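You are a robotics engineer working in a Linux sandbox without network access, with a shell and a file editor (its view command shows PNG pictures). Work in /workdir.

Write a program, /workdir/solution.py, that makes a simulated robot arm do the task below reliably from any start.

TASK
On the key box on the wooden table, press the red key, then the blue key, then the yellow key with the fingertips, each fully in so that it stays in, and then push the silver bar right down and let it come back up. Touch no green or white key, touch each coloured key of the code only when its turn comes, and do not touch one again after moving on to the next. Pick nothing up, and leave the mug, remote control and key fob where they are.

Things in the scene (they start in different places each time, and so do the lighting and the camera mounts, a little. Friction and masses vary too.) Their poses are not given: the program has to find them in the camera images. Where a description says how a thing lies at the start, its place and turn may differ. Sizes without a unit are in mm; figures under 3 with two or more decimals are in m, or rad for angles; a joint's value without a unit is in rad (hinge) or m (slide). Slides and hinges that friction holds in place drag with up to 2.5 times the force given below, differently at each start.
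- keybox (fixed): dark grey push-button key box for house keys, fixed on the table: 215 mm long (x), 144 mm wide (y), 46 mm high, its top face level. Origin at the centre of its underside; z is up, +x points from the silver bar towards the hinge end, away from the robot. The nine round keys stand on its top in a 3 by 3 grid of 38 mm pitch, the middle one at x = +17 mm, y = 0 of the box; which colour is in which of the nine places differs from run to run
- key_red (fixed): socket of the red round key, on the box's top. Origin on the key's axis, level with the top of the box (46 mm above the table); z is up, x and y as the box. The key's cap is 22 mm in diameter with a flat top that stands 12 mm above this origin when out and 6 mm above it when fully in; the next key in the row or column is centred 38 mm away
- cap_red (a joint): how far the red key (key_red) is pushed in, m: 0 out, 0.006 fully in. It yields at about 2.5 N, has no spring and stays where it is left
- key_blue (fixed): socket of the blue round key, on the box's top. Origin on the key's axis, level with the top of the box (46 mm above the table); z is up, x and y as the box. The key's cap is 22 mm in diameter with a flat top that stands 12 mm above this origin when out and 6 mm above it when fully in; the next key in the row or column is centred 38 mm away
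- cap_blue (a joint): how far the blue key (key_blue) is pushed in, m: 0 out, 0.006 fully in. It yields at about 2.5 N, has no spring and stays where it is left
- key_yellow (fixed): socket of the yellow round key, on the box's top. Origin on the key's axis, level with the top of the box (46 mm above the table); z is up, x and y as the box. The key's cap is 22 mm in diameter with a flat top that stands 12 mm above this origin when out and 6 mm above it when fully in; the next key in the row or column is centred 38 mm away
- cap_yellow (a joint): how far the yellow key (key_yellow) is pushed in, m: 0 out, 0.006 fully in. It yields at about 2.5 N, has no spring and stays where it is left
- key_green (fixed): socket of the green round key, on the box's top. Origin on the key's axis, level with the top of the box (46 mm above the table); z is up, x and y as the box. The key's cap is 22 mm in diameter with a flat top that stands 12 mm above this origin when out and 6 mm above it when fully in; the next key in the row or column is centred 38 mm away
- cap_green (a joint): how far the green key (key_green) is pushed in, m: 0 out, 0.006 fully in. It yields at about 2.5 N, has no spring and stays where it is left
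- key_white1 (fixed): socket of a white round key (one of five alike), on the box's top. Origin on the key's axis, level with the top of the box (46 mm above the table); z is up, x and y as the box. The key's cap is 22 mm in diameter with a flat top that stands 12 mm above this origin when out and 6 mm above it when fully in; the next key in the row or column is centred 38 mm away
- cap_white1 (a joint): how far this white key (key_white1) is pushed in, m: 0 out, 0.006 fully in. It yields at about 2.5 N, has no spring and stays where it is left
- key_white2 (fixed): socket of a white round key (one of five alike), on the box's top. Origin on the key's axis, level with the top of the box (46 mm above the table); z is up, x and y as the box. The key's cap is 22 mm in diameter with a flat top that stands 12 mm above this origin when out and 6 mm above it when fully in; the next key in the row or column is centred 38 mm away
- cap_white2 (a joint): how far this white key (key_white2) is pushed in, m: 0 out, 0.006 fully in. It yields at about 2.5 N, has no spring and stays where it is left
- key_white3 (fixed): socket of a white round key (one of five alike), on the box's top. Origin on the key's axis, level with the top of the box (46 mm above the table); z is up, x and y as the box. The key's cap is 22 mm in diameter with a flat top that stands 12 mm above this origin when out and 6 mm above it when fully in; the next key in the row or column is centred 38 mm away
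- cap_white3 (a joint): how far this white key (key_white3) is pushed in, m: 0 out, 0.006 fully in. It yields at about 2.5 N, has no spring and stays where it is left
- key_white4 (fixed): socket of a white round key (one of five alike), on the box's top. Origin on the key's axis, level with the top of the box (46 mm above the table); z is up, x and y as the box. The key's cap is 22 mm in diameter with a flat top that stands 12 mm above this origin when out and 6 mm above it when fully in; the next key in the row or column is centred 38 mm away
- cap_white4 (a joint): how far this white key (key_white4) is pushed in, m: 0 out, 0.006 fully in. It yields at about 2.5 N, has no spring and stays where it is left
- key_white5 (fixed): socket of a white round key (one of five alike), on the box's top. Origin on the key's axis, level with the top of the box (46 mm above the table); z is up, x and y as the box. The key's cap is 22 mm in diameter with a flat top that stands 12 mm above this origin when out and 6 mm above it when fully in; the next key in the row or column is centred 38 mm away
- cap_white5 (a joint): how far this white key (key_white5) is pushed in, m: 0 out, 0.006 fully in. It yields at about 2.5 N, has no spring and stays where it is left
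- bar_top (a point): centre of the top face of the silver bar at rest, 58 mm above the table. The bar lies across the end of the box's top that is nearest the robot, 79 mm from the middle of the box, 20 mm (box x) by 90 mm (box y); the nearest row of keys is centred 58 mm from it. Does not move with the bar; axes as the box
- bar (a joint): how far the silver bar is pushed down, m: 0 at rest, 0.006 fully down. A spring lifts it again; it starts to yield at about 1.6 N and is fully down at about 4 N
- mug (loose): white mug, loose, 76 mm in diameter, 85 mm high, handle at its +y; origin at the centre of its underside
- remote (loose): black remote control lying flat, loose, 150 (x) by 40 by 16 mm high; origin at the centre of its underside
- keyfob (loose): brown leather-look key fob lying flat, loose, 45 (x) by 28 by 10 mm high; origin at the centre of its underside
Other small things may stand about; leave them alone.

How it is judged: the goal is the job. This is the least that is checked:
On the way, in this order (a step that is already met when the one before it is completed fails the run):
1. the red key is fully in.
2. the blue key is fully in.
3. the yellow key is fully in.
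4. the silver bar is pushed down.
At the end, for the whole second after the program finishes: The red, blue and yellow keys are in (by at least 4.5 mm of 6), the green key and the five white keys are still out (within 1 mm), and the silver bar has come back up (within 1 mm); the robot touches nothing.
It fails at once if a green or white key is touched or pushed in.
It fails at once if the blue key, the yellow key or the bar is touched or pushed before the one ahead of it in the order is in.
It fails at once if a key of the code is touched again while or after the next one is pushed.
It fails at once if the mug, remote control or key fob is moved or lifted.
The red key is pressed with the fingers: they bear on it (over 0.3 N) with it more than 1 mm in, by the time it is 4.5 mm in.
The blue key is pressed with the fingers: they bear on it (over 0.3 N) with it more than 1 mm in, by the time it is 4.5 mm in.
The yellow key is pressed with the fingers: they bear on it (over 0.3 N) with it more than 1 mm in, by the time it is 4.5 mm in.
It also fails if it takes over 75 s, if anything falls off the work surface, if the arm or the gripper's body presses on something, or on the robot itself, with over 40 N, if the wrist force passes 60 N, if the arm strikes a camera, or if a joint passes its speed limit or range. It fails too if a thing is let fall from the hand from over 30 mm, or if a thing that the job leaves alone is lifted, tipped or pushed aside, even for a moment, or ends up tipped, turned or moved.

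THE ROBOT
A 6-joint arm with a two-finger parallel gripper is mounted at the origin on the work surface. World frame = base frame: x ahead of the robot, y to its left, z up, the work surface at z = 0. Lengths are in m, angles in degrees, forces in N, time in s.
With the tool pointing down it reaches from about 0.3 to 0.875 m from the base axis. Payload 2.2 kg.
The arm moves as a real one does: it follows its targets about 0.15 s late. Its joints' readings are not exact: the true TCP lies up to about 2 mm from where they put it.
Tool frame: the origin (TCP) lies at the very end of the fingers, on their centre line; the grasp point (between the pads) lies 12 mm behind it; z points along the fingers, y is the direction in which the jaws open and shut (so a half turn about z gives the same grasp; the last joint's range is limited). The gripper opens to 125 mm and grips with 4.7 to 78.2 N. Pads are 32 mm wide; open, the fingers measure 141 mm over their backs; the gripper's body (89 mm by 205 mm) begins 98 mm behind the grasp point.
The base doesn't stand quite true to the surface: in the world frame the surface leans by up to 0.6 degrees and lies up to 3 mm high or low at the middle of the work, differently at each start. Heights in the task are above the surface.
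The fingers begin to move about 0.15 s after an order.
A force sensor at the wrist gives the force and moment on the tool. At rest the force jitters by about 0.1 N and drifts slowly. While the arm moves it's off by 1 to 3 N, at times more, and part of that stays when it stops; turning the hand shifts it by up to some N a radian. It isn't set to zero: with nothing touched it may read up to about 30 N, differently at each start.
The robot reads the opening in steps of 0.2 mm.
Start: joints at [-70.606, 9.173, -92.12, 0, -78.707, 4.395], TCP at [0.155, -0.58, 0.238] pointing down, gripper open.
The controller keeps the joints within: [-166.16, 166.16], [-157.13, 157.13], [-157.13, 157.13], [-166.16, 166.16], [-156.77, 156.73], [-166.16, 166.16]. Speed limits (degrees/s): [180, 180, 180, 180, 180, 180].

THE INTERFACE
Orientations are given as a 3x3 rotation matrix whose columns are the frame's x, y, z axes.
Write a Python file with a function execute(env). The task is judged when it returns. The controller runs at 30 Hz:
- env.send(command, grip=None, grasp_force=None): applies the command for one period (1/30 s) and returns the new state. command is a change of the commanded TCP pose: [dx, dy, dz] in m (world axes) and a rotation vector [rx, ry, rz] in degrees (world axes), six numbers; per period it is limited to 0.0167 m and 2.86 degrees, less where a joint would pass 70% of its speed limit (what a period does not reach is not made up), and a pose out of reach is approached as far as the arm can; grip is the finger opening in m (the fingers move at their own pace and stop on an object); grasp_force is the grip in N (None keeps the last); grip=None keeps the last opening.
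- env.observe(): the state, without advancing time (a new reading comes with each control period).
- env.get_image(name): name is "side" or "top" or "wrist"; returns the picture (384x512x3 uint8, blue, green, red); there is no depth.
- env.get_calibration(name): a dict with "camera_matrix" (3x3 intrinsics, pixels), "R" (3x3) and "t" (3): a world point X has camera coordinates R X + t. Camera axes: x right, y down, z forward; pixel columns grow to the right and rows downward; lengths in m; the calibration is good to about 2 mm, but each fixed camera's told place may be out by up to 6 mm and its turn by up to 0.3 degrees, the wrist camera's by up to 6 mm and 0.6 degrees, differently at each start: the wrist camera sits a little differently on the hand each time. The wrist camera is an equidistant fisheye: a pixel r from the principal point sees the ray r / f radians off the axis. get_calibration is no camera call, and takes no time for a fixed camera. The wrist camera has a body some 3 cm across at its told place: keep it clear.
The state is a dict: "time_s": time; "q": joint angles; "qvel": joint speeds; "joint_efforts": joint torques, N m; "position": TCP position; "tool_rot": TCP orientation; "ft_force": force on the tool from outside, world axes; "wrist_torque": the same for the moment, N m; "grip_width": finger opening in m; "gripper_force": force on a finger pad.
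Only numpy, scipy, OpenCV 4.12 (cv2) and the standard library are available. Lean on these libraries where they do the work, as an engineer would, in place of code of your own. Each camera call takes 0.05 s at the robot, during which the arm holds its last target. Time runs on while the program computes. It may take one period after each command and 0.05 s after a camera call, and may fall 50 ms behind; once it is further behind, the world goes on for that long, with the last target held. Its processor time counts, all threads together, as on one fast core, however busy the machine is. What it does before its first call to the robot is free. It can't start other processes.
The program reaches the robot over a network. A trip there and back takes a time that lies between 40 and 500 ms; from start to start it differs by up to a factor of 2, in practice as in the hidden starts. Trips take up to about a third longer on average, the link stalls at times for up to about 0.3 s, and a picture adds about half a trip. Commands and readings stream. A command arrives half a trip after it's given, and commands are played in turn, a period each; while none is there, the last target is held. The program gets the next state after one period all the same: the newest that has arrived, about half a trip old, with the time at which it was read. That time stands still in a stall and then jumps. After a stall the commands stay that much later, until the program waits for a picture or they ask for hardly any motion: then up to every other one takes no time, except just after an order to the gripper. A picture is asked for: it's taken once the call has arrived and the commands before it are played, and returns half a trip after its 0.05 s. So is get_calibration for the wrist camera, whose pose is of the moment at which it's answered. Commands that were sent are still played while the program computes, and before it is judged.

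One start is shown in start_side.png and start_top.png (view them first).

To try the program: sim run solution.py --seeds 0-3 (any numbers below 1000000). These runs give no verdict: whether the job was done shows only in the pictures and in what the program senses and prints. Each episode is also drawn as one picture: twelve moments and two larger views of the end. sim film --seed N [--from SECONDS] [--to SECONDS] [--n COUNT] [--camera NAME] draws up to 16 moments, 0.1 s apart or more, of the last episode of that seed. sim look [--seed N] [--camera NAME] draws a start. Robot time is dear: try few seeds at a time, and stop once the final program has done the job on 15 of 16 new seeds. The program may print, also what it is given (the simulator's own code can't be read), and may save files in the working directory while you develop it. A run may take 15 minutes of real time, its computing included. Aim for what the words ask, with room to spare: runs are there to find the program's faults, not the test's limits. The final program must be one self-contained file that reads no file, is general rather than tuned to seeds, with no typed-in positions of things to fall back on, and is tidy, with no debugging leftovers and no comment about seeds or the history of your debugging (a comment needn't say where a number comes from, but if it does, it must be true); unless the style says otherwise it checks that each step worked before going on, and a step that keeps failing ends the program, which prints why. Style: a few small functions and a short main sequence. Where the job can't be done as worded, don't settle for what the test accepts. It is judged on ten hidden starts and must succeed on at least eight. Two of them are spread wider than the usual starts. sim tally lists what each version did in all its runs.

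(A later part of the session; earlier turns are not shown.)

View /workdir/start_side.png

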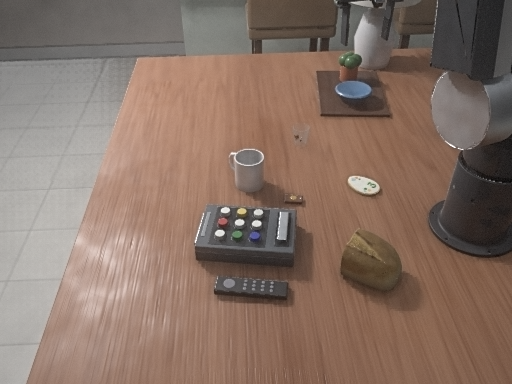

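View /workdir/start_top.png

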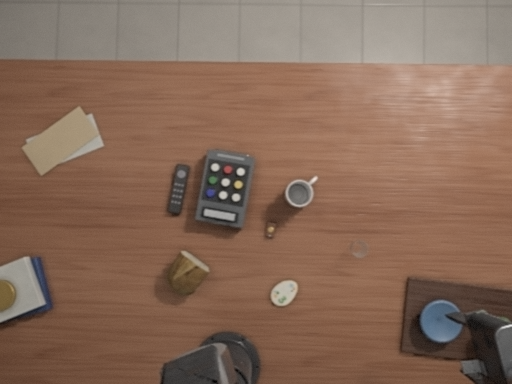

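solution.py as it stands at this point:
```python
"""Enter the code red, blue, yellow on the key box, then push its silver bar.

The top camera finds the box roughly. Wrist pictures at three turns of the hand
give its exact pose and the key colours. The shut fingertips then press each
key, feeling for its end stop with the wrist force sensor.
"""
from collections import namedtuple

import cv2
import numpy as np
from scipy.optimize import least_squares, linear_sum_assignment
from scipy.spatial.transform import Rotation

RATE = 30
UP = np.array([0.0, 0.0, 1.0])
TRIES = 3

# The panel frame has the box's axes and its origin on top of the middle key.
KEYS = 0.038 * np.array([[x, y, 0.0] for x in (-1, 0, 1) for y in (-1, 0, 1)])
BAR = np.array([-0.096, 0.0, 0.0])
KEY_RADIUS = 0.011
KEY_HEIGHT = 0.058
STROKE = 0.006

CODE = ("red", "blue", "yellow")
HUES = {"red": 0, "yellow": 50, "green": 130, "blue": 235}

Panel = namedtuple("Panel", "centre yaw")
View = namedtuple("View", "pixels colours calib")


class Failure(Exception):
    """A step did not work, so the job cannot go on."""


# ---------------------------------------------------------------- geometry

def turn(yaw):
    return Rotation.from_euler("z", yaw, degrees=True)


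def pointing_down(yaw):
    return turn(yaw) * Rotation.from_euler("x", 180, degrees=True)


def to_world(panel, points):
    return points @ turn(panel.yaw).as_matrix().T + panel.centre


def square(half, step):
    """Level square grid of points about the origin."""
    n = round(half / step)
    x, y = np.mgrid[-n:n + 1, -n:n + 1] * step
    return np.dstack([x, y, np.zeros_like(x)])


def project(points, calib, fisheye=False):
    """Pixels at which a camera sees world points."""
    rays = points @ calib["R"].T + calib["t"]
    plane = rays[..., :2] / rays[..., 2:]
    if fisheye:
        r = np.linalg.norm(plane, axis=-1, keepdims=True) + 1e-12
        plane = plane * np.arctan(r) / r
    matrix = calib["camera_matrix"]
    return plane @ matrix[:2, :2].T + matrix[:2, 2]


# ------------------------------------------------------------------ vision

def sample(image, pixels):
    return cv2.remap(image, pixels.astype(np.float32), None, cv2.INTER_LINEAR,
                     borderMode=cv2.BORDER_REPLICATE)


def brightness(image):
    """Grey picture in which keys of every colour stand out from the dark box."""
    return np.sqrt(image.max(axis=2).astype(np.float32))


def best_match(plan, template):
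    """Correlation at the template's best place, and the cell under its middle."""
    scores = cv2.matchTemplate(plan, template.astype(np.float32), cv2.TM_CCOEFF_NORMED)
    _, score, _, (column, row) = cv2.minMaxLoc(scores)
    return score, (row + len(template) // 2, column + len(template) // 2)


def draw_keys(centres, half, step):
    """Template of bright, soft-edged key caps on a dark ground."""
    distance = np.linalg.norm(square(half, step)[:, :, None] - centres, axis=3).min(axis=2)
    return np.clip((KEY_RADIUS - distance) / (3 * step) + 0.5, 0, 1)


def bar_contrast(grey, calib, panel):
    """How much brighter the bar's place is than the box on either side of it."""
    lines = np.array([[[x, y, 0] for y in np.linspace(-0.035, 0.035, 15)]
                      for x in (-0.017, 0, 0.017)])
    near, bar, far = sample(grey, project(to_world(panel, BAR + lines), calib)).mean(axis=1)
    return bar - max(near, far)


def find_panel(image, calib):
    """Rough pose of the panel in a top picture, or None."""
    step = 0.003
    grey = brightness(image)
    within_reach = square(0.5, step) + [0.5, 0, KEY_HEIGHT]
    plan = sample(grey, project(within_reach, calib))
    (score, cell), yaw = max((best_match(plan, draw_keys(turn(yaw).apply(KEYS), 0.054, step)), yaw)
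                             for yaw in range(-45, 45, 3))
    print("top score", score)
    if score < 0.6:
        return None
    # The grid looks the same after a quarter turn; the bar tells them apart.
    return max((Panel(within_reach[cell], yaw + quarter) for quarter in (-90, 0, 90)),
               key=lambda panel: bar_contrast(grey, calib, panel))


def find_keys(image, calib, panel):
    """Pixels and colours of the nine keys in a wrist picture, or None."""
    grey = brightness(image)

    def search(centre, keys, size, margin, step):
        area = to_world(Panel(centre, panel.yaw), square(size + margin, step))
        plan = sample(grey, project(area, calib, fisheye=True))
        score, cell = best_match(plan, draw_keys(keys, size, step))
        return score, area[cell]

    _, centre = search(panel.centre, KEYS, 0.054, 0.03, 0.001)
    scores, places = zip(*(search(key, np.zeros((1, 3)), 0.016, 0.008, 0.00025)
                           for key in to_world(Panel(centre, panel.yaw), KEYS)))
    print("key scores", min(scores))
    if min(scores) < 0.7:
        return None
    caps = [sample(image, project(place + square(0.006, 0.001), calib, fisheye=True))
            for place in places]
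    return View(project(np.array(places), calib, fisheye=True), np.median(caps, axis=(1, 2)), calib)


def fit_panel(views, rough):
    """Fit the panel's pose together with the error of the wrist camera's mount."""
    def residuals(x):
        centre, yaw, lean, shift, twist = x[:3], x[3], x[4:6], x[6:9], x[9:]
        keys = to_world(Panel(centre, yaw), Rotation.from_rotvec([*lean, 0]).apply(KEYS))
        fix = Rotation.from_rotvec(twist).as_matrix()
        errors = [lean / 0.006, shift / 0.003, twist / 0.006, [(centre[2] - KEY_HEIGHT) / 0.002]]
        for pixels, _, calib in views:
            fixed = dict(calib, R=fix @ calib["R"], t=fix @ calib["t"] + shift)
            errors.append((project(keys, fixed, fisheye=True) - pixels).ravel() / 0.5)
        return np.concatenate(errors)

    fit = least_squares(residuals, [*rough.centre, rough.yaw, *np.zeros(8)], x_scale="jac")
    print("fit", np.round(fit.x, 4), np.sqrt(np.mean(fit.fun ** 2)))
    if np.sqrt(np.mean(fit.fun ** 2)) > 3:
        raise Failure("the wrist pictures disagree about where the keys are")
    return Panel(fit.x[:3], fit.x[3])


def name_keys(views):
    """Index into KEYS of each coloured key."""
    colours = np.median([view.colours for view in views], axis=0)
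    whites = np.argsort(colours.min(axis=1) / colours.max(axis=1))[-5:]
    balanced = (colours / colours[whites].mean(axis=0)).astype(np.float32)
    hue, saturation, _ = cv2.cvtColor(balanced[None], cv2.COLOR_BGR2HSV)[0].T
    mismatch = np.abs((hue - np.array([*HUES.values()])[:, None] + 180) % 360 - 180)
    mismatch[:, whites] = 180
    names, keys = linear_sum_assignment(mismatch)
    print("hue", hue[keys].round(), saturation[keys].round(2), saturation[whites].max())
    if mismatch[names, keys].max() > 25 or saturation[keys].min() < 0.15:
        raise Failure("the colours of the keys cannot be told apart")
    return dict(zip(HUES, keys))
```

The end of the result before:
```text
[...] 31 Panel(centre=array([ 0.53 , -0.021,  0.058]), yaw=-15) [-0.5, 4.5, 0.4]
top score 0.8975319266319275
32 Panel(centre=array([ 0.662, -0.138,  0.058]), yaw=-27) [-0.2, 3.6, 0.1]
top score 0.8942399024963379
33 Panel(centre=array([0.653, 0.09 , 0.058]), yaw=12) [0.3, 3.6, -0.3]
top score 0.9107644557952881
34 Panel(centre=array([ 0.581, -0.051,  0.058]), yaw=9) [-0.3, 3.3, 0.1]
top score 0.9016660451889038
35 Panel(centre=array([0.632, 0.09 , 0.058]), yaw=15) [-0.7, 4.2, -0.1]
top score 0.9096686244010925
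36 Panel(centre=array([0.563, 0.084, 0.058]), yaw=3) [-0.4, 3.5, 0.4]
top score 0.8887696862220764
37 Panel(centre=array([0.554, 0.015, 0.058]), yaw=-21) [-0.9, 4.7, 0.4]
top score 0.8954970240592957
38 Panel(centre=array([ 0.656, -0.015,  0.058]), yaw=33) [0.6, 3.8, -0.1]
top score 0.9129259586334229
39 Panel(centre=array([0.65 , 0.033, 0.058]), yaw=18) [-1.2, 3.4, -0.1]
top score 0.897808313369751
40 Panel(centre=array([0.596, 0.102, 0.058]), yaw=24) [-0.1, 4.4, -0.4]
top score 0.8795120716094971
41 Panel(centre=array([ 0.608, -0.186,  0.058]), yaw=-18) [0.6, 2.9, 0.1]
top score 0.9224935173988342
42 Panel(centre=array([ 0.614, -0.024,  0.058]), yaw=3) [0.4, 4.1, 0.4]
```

```bash
cd /workdir; cp solution.py vision_part.py; cat > arm_part.py <<'E'


# ------------------------------------------------------------------ motion

class Arm:
    """Moves the arm with its fingers shut and keeps track of the commanded pose."""

    def __init__(self, env):
        self.env = env
        for _ in range(RATE):
            self.send()
        self.settle()
        self.position = np.array(self.state["position"])
        self.rotation = Rotation.from_matrix(self.state["tool_rot"])

    def send(self, shift=(0, 0, 0), spin=(0, 0, 0)):
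        self.state = self.env.send([*shift, *spin], grip=0.0, grasp_force=30)

    def step(self, shift, spin=(0, 0, 0)):
        self.send(shift, spin)
        self.position = self.position + shift
        self.rotation = Rotation.from_rotvec(spin, degrees=True) * self.rotation

    def move(self, position, yaw=None):
        """Go smoothly along a straight line, turning to point down at yaw if given."""
        rotation = self.rotation if yaw is None else pointing_down(yaw)
        shift = position - self.position
        spin = (rotation * self.rotation.inv()).as_rotvec(degrees=True)
        seconds = max(np.linalg.norm(shift) / 0.25, np.linalg.norm(spin) / 50, 0.5)
        periods = int(np.ceil(seconds * RATE))
        for share in np.diff(-np.cos(np.linspace(0, np.pi, periods + 1))) / 2:
            self.step(shift * share, spin * share)

    def settle(self):
        """Wait until the commands sent have been played and the arm is at rest."""
        self.env.get_calibration("wrist")  # answered only after the commands before it
        for _ in range(3 * RATE):
            self.send()
            if np.abs(self.state["qvel"]).max() < 0.5:
                return
        raise Failure("the arm does not come to rest")
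E
cat vision_part.py arm_part.py > probe2.py; cat >> probe2.py <<'E'
import pickle
def execute(env):
    np.set_printoptions(precision=4,suppress=True)
    arm=Arm(env)
    r=find_panel(env.get_image("top"),env.get_calibration("top"))
    views=[]
    for i,a in enumerate((-60,0,60)):
        g=r.centre+turn(a).apply([-0.08,-0.012,0.07])
        if i==0: arm.move(g+[0,0,0.12],a)
        arm.move(g,a); arm.settle()
        views.append(find_keys(env.get_image("wrist"),env.get_calibration("wrist"),r))
        print(env.observe()["position"]-g)
    p=fit_panel(views,r);n=name_keys(views)
    logs=[]
    for name,pt in [(c,KEYS[n[c]]) for c in CODE]+[("bar",BAR)]:
        top=to_world(p,pt)
        arm.move(top+0.03*UP,p.yaw);arm.move(top+0.007*UP);arm.settle()
        print(name,arm.state["position"]-arm.position)
        f=[]
        for _ in range(8): arm.send();f.append(arm.state["ft_force"])
        f0=np.mean(f,0);log=[]
        def rec(): s=arm.state;log.append([s["time_s"],1e3*(arm.position-top)[2],*(1e3*(s["position"]-top)),*(s["ft_force"]-f0)])
        while arm.state["ft_force"][2]-f0[2]<11 and arm.position[2]>top[2]-0.016:
            arm.step(-0.003/RATE*UP);rec()
        for _ in range(25): arm.send();rec()
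        cv2.imwrite(f"data/{name}.png",np.hstack([env.get_image("wrist"),env.get_image("side")]))
        for _ in range(45): arm.step(0.01/RATE*UP);rec()
        for _ in range(20): arm.send();rec()
        arm.move(top+0.03*UP);logs.append(np.array(log))
    pickle.dump(logs,open("data/p2.pkl","wb"))
E
sim run probe2.py --seeds 2; python3 -c "
import pickle,numpy as np,cv2
np.set_printoptions(precision=2,suppress=True,linewidth=150,threshold=100000)
L=pickle.load(open('data/p2.pkl','rb'))
for l in (L[0],L[3]): print(l[::4])
cv2.imwrite('m.png',np.vstack([cv2.imread(f'data/{n}.png') for n in ('red','blue','yellow','bar')]))
"
```

View /workdir/m.png

```text
seed 2: ran (54.02 s, 0.25 s of it while the program computed)
  peaks (forces smoothed over 0.04 s; joint_speed as a share of its limit): {'wrist_N': 19.11, 'joint_speed': 0.46}
  printed:
    top score 0.9124424457550049
    key scores 0.8889036774635315
    [-0.0008 -0.0006  0.0003]
    key scores 0.8841318488121033
    [-0.0008 -0.0004  0.0002]
    key scores 0.885209858417511
    [-0.0009 -0.0004  0.0001]
    fit [ 0.567  -0.0527  0.0574  3.9744 -0.0008 -0.0016  0.0026  0.0044  0.0024
     -0.0041  0.0031  0.0009] 0.5097605704368142
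    hue [358.  46. 126. 235.] [0.52 0.39 0.33 0.57] 0.0038174451
    red [-0.0005 -0.0005  0.0006]
    blue [-0.0007 -0.0007  0.0005]
    yellow [-0.0006 -0.0004  0.0006]
    bar [-0.0007 -0.0007  0.0005]
seed 2 drawn, picture: /workdir/pics/film_4_2.png
1 run
[[12.53  6.9  -0.82 -0.49  7.27 -0.14 -0.02 -0.12]
 [12.66  6.5  -0.83 -0.49  7.28 -0.08  0.04  0.05]
 [12.79  6.1  -0.82 -0.48  7.19 -0.1   0.15  0.14]
 [12.92  5.7  -0.85 -0.48  6.75 -0.38  0.13 -0.01]
 [13.07  5.3  -0.9  -0.48  6.23 -0.02  0.03 -0.21]
 [13.2   4.9  -0.88 -0.48  5.83 -0.02  0.05 -0.05]
 [13.32  4.5  -0.94 -0.47  5.48 -0.03  0.19  0.04]
 [13.47  4.1  -0.84 -0.49  5.08 -0.23  0.05  0.09]
 [13.57  3.7  -0.92 -0.49  4.67 -0.27 -0.02 -0.08]
 [13.72  3.3  -0.91 -0.48  4.21 -0.18  0.02 -0.12]
 [13.86  2.9  -0.9  -0.47  3.81  0.01 -0.14 -0.22]
 [13.98  2.5  -0.9  -0.48  3.48 -0.01  0.09 -0.09]
 [14.12  2.1  -0.9  -0.48  3.06 -0.01 -0.04 -0.22]
 [14.25  1.7  -0.88 -0.46  2.71  0.04  0.18 -0.04]
 [14.39  1.3  -0.87 -0.48  2.29  0.01 -0.06 -0.05]
 [14.52  0.9  -0.89 -0.47  1.93 -0.11  0.09 -0.22]
 [14.65  0.5  -0.91 -0.48  1.44 -0.03  0.2   0.17]
 [14.8   0.1  -0.88 -0.49  1.29 -0.69  0.28  1.43]
 [14.92 -0.3  -0.89 -0.49  1.23 -1.6   0.55  4.04]
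 [15.06 -0.7  -0.89 -0.48  0.64 -1.6   0.5   4.23]
 [15.19 -1.1  -0.87 -0.49  0.03 -1.53  0.78  4.  ]
 [15.32 -1.5  -0.89 -0.47 -0.45 -1.47  0.86  4.44]
 [15.46 -1.9  -0.89 -0.48 -0.9  -1.42  0.74  4.19]
 [15.59 -2.3  -0.86 -0.45 -1.31 -1.43  0.69  4.41]
 [15.72 -2.7  -0.89 -0.46 -1.73 -1.35  0.65  4.33]
 [15.86 -3.1  -0.86 -0.45 -2.12 -1.44  0.77  4.35]
 [15.99 -3.5  -0.88 -0.46 -2.51 -1.47  0.59  4.29]
 [16.11 -3.9  -0.86 -0.44 -2.88 -1.63  0.68  4.37]
 [16.26 -4.3  -0.86 -0.44 -3.32 -1.24  0.74  4.05]
 [16.38 -4.7  -0.86 -0.45 -3.7  -1.34  0.65  4.4 ]
 [16.5  -5.1  -0.83 -0.45 -4.01 -1.    0.55  4.14]
 [16.66 -5.5  -0.83 -0.44 -4.5  -0.98  0.84  4.11]
 [16.79 -5.9  -0.85 -0.44 -4.78 -1.45  0.8   6.18]
 [16.79 -6.3  -0.85 -0.44 -4.78 -1.45  0.8   6.18]
 [17.06 -6.7  -0.86 -0.44 -4.81 -2.41  1.03  8.75]
 [17.19 -7.1  -0.83 -0.44 -4.85 -3.31  1.33 11.31]
 [17.32 -7.1  -0.84 -0.43 -4.87 -3.96  1.65 13.35]
 [17.46 -7.1  -0.83 -0.45 -4.88 -4.37  1.75 14.99]
 [17.59 -7.1  -0.8  -0.47 -4.87 -4.35  1.8  15.21]
 [17.73 -7.1  -0.81 -0.44 -4.86 -4.65  1.87 15.36]
 [17.86 -7.1  -0.82 -0.47 -4.89 -4.56  1.84 15.3 ]
 [17.99 -7.1  -0.8  -0.47 -4.88 -4.67  1.84 15.38]
 [18.59 -6.1  -0.8  -0.43 -4.87 -4.49  1.82 15.35]
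 [18.73 -4.77 -0.85 -0.44 -4.91 -4.48  1.92 15.41]
 [18.86 -3.43 -0.82 -0.47 -4.88 -4.51  1.9  15.37]
 [18.97 -2.1  -0.82 -0.44 -4.85 -3.43  1.6  11.05]
 [18.97 -0.77 -0.82 -0.44 -4.85 -3.43  1.6  11.05]
 [19.27  0.57 -1.27 -0.45 -4.59 -0.19 -0.15 -0.03]
 [19.4   1.9  -1.9  -0.39 -3.47 -0.06  0.13 -0.06]
 [19.52  3.23 -2.18 -0.36 -2.14 -0.14 -0.03 -0.31]
 [19.68  4.57 -1.22 -0.43  0.36 -0.08 -0.08 -0.01]
 [19.8   5.9  -1.1  -0.45  1.79 -0.14  0.05  0.14]
 [19.93  7.23 -1.01 -0.47  3.23 -0.15  0.05 -0.34]
 [20.07  7.9  -0.97 -0.46  4.61 -0.05  0.16  0.07]
 [20.2   7.9  -0.94 -0.49  5.98 -0.1   0.41 -0.16]
 [20.32  7.9  -0.92 -0.5   7.24 -0.05 -0.12  0.08]
 [20.47  7.9  -0.82 -0.49  7.99 -0.19  0.24 -0.18]
 [20.6   7.9  -0.97 -0.46  7.95 -0.17  0.12 -0.13]]
[[43.77  6.9  -0.88 -0.45  7.17 -0.04  0.08 -0.  ]
 [43.8   6.5  -0.87 -0.45  7.17  0.01  0.07 -0.15]
 [44.04  6.1  -0.94 -0.45  7.13 -0.27 -0.09 -0.03]
 [44.17  5.7  -0.77 -0.45  7.08  0.06 -0.09 -0.32]
 [44.31  5.3  -0.7  -0.46  6.87 -0.14 -0.18 -0.05]
 [44.44  4.9  -0.89 -0.46  6.33 -0.13 -0.2  -0.05]
 [44.58  4.5  -0.88 -0.45  5.89 -0.36 -0.21 -0.17]
 [44.7   4.1  -0.92 -0.47  5.49 -0.06  0.05 -0.27]
 [44.84  3.7  -0.9  -0.46  5.08 -0.2  -0.13 -0.25]
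 [44.98  3.3  -0.89 -0.47  4.69 -0.3  -0.26 -0.24]
 [45.11  2.9  -0.9  -0.46  4.27 -0.07  0.01 -0.23]
 [45.23  2.5  -0.93 -0.47  3.89 -0.5  -0.25  0.02]
 [45.37  2.1  -0.92 -0.45  3.49 -0.17  0.05 -0.19]
 [45.49  1.7  -0.91 -0.45  3.12 -0.16 -0.01 -0.33]
 [45.65  1.3  -0.92 -0.46  2.64 -0.19 -0.18 -0.09]
 [45.77  0.9  -0.92 -0.46  2.26 -0.28 -0.28 -0.07]
 [45.92  0.5  -0.92 -0.46  1.84 -0.17 -0.09 -0.38]
 [46.05  0.1  -0.89 -0.46  1.45 -0.18 -0.23 -0.28]
 [46.17 -0.3  -0.9  -0.45  1.11 -0.16 -0.08  0.93]
 [46.3  -0.7  -0.9  -0.44  0.87 -0.43 -0.11  1.01]
 [46.43 -1.1  -0.89 -0.46  0.41 -0.85 -0.33  1.41]
 [46.57 -1.5  -0.9  -0.44 -0.02 -0.51  0.    1.32]
 [46.71 -1.9  -0.9  -0.45 -0.47 -0.68  0.09  1.85]
 [46.83 -2.3  -0.89 -0.44 -0.84 -0.89  0.11  1.87]
 [46.98 -2.7  -0.88 -0.43 -1.28 -0.6   0.25  1.99]
 [47.1  -3.1  -0.88 -0.45 -1.65 -0.82  0.33  1.99]
 [47.24 -3.5  -0.89 -0.42 -2.09 -1.01  0.2   2.37]
 [47.37 -3.9  -0.88 -0.45 -2.45 -0.8   0.04  2.27]
 [47.48 -4.3  -0.89 -0.44 -2.81 -0.86  0.03  2.87]
 [47.64 -4.7  -0.89 -0.41 -3.28 -0.96  0.27  2.9 ]
 [47.77 -5.1  -0.87 -0.41 -3.66 -1.06  0.41  3.01]
 [47.9  -5.5  -0.88 -0.4  -4.05 -1.03  0.46  3.35]
 [48.03 -5.9  -0.88 -0.42 -4.45 -0.82  0.36  3.29]
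 [48.18 -6.3  -0.84 -0.41 -4.88 -0.65  0.36  3.68]
 [48.3  -6.7  -0.86 -0.41 -4.99 -1.55  0.69  5.89]
 [48.45 -7.1  -0.82 -0.42 -5.02 -2.22  1.02  8.93]
 [48.58 -7.5  -0.83 -0.42 -5.06 -2.85  1.2  11.11]
 [48.71 -7.5  -0.8  -0.41 -5.11 -3.62  1.45 13.52]
 [48.84 -7.5  -0.81 -0.43 -5.16 -4.32  1.69 15.92]
 [48.97 -7.5  -0.81 -0.42 -5.19 -4.83  1.91 17.7 ]
 [49.11 -7.5  -0.8  -0.42 -5.18 -4.74  2.1  18.12]
 [49.25 -7.5  -0.78 -0.43 -5.17 -4.87  1.94 18.12]
 [49.38 -7.5  -0.83 -0.4  -5.21 -4.89  1.7  18.09]
 [49.98 -6.5  -0.82 -0.42 -5.21 -4.71  1.82 18.16]
 [50.12 -5.17 -0.8  -0.43 -5.18 -4.92  1.85 18.13]
 [50.27 -3.83 -0.78 -0.43 -5.17 -4.84  1.89 17.9 ]
 [50.41 -2.5  -0.82 -0.42 -5.06 -3.23  1.25 11.13]
 [50.54 -1.17 -0.85 -0.42 -4.92 -0.87  0.52  3.52]
 [50.67  0.17 -0.89 -0.43 -3.9   0.3   0.04  2.9 ]
 [50.81  1.5  -0.93 -0.44 -2.28  1.36  0.36  2.19]
 [50.93  2.83 -0.93 -0.46 -0.58  1.47 -0.11  1.57]
 [51.08  4.17 -0.96 -0.45  1.05  1.46  0.12  0.87]
 [51.21  5.5  -2.79 -0.4   1.69 -0.36  0.13 -0.81]
 [51.33  6.83 -1.64 -0.44  3.47 -0.15  0.07 -0.26]
 [51.48  7.5  -1.26 -0.44  5.25 -0.13 -0.14 -0.03]
 [51.61  7.5  -1.09 -0.46  6.68 -0.36 -0.2  -0.13]
 [51.74  7.5  -0.87 -0.45  7.52 -0.13  0.07 -0.14]
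 [51.85  7.5  -1.03 -0.45  7.54 -0.15 -0.09 -0.43]
 [52.    7.5  -0.97 -0.44  7.58 -0.25  0.13 -0.32]]
```

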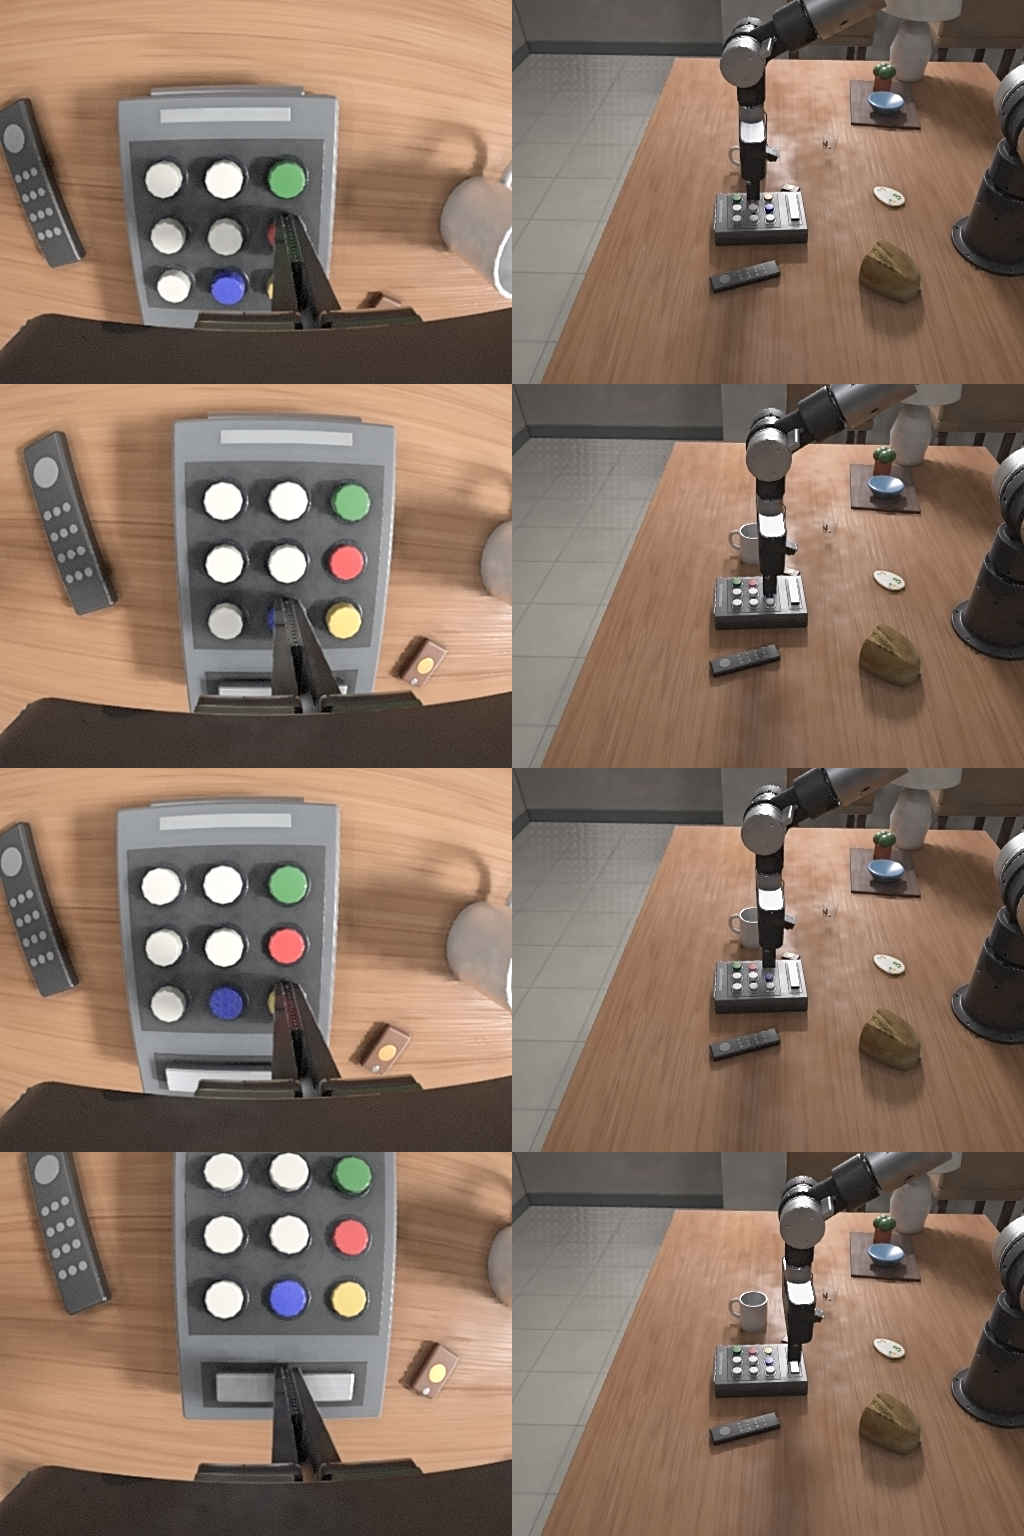

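```bash
cd /workdir; python3 - <<'E'
v=open('vision_part.py').read()
v=''.join(l for l in v.splitlines(True) if not l.strip().startswith('print('))
v=v.replace('min(scores) < 0.7','min(scores) < 0.6')
v=v.replace('''CODE = (''','''TRAVEL_GAP = 0.03    # fingertips above the keys while moving sideways
START_GAP = 0.01     # fingertips above a key when a press begins
PRESS_SPEED = 0.003  # slow enough for the force to stay low despite late readings
STOP_FORCES = (10, 14, 18)  # one for each try, all above a key's greatest drag
LEAST_STROKE = 0.8 * STROKE  # allows for the error in feeling where contact begins

CODE = (''')
v=v.replace("from scipy.optimize","from scipy.ndimage import uniform_filter1d\nfrom scipy.optimize")
a=open('arm_part.py').read()
a=a.replace('''        self.settle()
        self.position = np''','''        self.settle()
        self.adopt_pose()

    def adopt_pose(self):
        """Take the measured pose as the commanded one; valid at rest in free space."""
        self.position = np''')
a+='''
    def reach(self, position, yaw):
        """Move to a pose in free space, come to rest and make sure of being there."""
        for _ in range(TRIES):
            self.move(position, yaw)
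            self.settle()
            if np.linalg.norm(self.state["position"] - position) < 0.002:
                return
            self.adopt_pose()
        raise Failure(f"the arm cannot reach {np.round(position, 3)}")

    def resting_force(self):
        readings = []
        for _ in range(6):
            self.send()
            readings.append(self.state["ft_force"][2])
        return np.mean(readings)

    def creep(self, height, force_limit=np.inf):
        """Creep to a height, or until the upward force passes the limit.

        Returns the (height, force) readings on the way. Holds while the link stalls.
        """
        trace = []
        stride = PRESS_SPEED / RATE
        last_time = None
        while abs(height - self.position[2]) > stride and self.state["ft_force"][2] < force_limit:
            fresh = self.state["time_s"] != last_time
            last_time = self.state["time_s"]
            self.step(UP * np.copysign(stride if fresh else 0, height - self.position[2]))
            trace.append((self.state["position"][2], self.state["ft_force"][2]))
        return trace


# ------------------------------------------------------------------- steps

def locate_box(env):
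    """Rough pose of the panel, from the top camera."""
    for _ in range(TRIES):
        panel = find_panel(env.get_image("top"), env.get_calibration("top"))
        if panel is not None:
            return panel
    raise Failure("the top camera does not show the key box")


def survey(env, arm, rough):
    """Three wrist views from above the keys, with the hand turned differently in each."""
    def viewpoint(yaw):
        return rough.centre + turn(yaw).apply([-0.08, -0.012, 0.07])

    yaws = (-60, 0, 60, 30, -30)
    arm.move(viewpoint(yaws[0]) + 0.12 * UP, yaws[0])
    views = []
    for yaw in yaws:
        arm.reach(viewpoint(yaw), yaw)
        view = find_keys(env.get_image("wrist"), env.get_calibration("wrist"), rough)
        if view is not None:
            views.append(view)
        if len(views) == 3:
            return views
    raise Failure("the wrist camera does not show all nine keys")


def felt_stroke(trace, bottom):
    """How far above the end stop the force shows the step between contact and free air."""
    heights, forces = np.array(sorted(trace)).T
    above = np.arange(0.001, 0.009, 0.0001)
    lower, upper = (np.interp(bottom + above + side, heights, forces) for side in (-5e-4, 5e-4))
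    steps = uniform_filter1d(lower - upper, 9)
    return above[steps.argmax()] if steps.max() > 0.6 else 0.0


def press(arm, panel, name, point):
    """Push a key or the bar through its stroke onto its end stop; return the stop's height."""
    top = to_world(panel, point)
    arm.move(top + TRAVEL_GAP * UP, panel.yaw)
    arm.reach(top + START_GAP * UP, panel.yaw)
    if arm.state["grip_width"] > 0.003:
        raise Failure("the fingers are not shut")
    zero = arm.resting_force()
    trace = []
    for force in STOP_FORCES:
        trace += arm.creep(top[2] - STROKE - START_GAP, zero + force)
        arm.settle()
        bottom, load = arm.state["position"][2], arm.state["ft_force"][2] - zero
        stroke = felt_stroke(trace, bottom)
        if load > STOP_FORCES[0] and stroke > LEAST_STROKE:
            print(f"{name}: pushed {stroke * 1000:.1f} mm to its stop with {load:.0f} N")
            return bottom
    raise Failure(f"the {name} was not felt to go fully in")


def release_bar(arm, bottom):
    """Rise slowly off the bar; tell whether it followed the fingers back up."""
    stroke = felt_stroke(arm.creep(bottom + 2 * STROKE), bottom)
    print(f"bar: came back up {stroke * 1000:.1f} mm")
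    return stroke > LEAST_STROKE


def work_bar(arm, panel):
    for _ in range(TRIES):
        if release_bar(arm, press(arm, panel, "bar", BAR)):
            return
    raise Failure("the bar does not come back up")


def execute(env):
    arm = Arm(env)
    try:
        arm.prepare()
        rough = locate_box(env)
        views = survey(env, arm, rough)
        panel, keys = fit_panel(views, rough), name_keys(views)
        for colour in CODE:
            press(arm, panel, f"{colour} key", KEYS[keys[colour]])
            arm.move(arm.position + (STROKE + TRAVEL_GAP) * UP)
        work_bar(arm, panel)
        print("Done.")
    except Failure as failure:
        print(f"Stopped: {failure}.")
    arm.move(arm.position + TRAVEL_GAP * UP)
'''
a=a.replace('''        self.env = env
        for _ in range(RATE):''','''        self.env = env
        self.state = env.observe()
        self.adopt_pose()

    def prepare(self):
        """Shut the fingers and let the arm take up its own weight."""
        for _ in range(RATE):''')
open('solution.py','w').write(v+a)
E
sim run solution.py --seeds 3,10,21 || sim run solution.py --seeds 20-22
```

```text
seed 3: ran (51.63 s, 0.26 s of it while the program computed)
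  peaks (forces smoothed over 0.04 s; joint_speed as a share of its limit): {'wrist_N': 14.74, 'joint_speed': 0.48}
  printed:
    red key: pushed 6.1 mm to its stop with 12 N
    blue key: pushed 6.2 mm to its stop with 13 N
    yellow key: pushed 6.1 mm to its stop with 13 N
    bar: pushed 6.2 mm to its stop with 13 N
    bar: came back up 6.2 mm
    Done.
seed 10: ran (50.86 s, 0.25 s of it while the program computed)
  peaks (forces smoothed over 0.04 s; joint_speed as a share of its limit): {'wrist_N': 15.27, 'joint_speed': 0.46}
  printed:
    red key: pushed 6.2 mm to its stop with 13 N
    blue key: pushed 6.2 mm to its stop with 13 N
    yellow key: pushed 6.2 mm to its stop with 13 N
    bar: pushed 6.2 mm to its stop with 14 N
    bar: came back up 6.2 mm
    Done.
seed 21: ran (50.16 s, 0.24 s of it while the program computed)
  peaks (forces smoothed over 0.04 s; joint_speed as a share of its limit): {'wrist_N': 14.35, 'joint_speed': 0.47}
  printed:
    red key: pushed 6.2 mm to its stop with 12 N
    blue key: pushed 6.1 mm to its stop with 12 N
    yellow key: pushed 6.2 mm to its stop with 12 N
    bar: pushed 6.2 mm to its stop with 13 N
    bar: came back up 6.2 mm
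    Done.
seed 3 drawn, picture: /workdir/pics/film_7_3.png
seed 10 drawn, picture: /workdir/pics/film_7_10.png
seed 21 drawn, picture: /workdir/pics/film_7_21.png
3 run
```

View /workdir/pics/film_7_21.png

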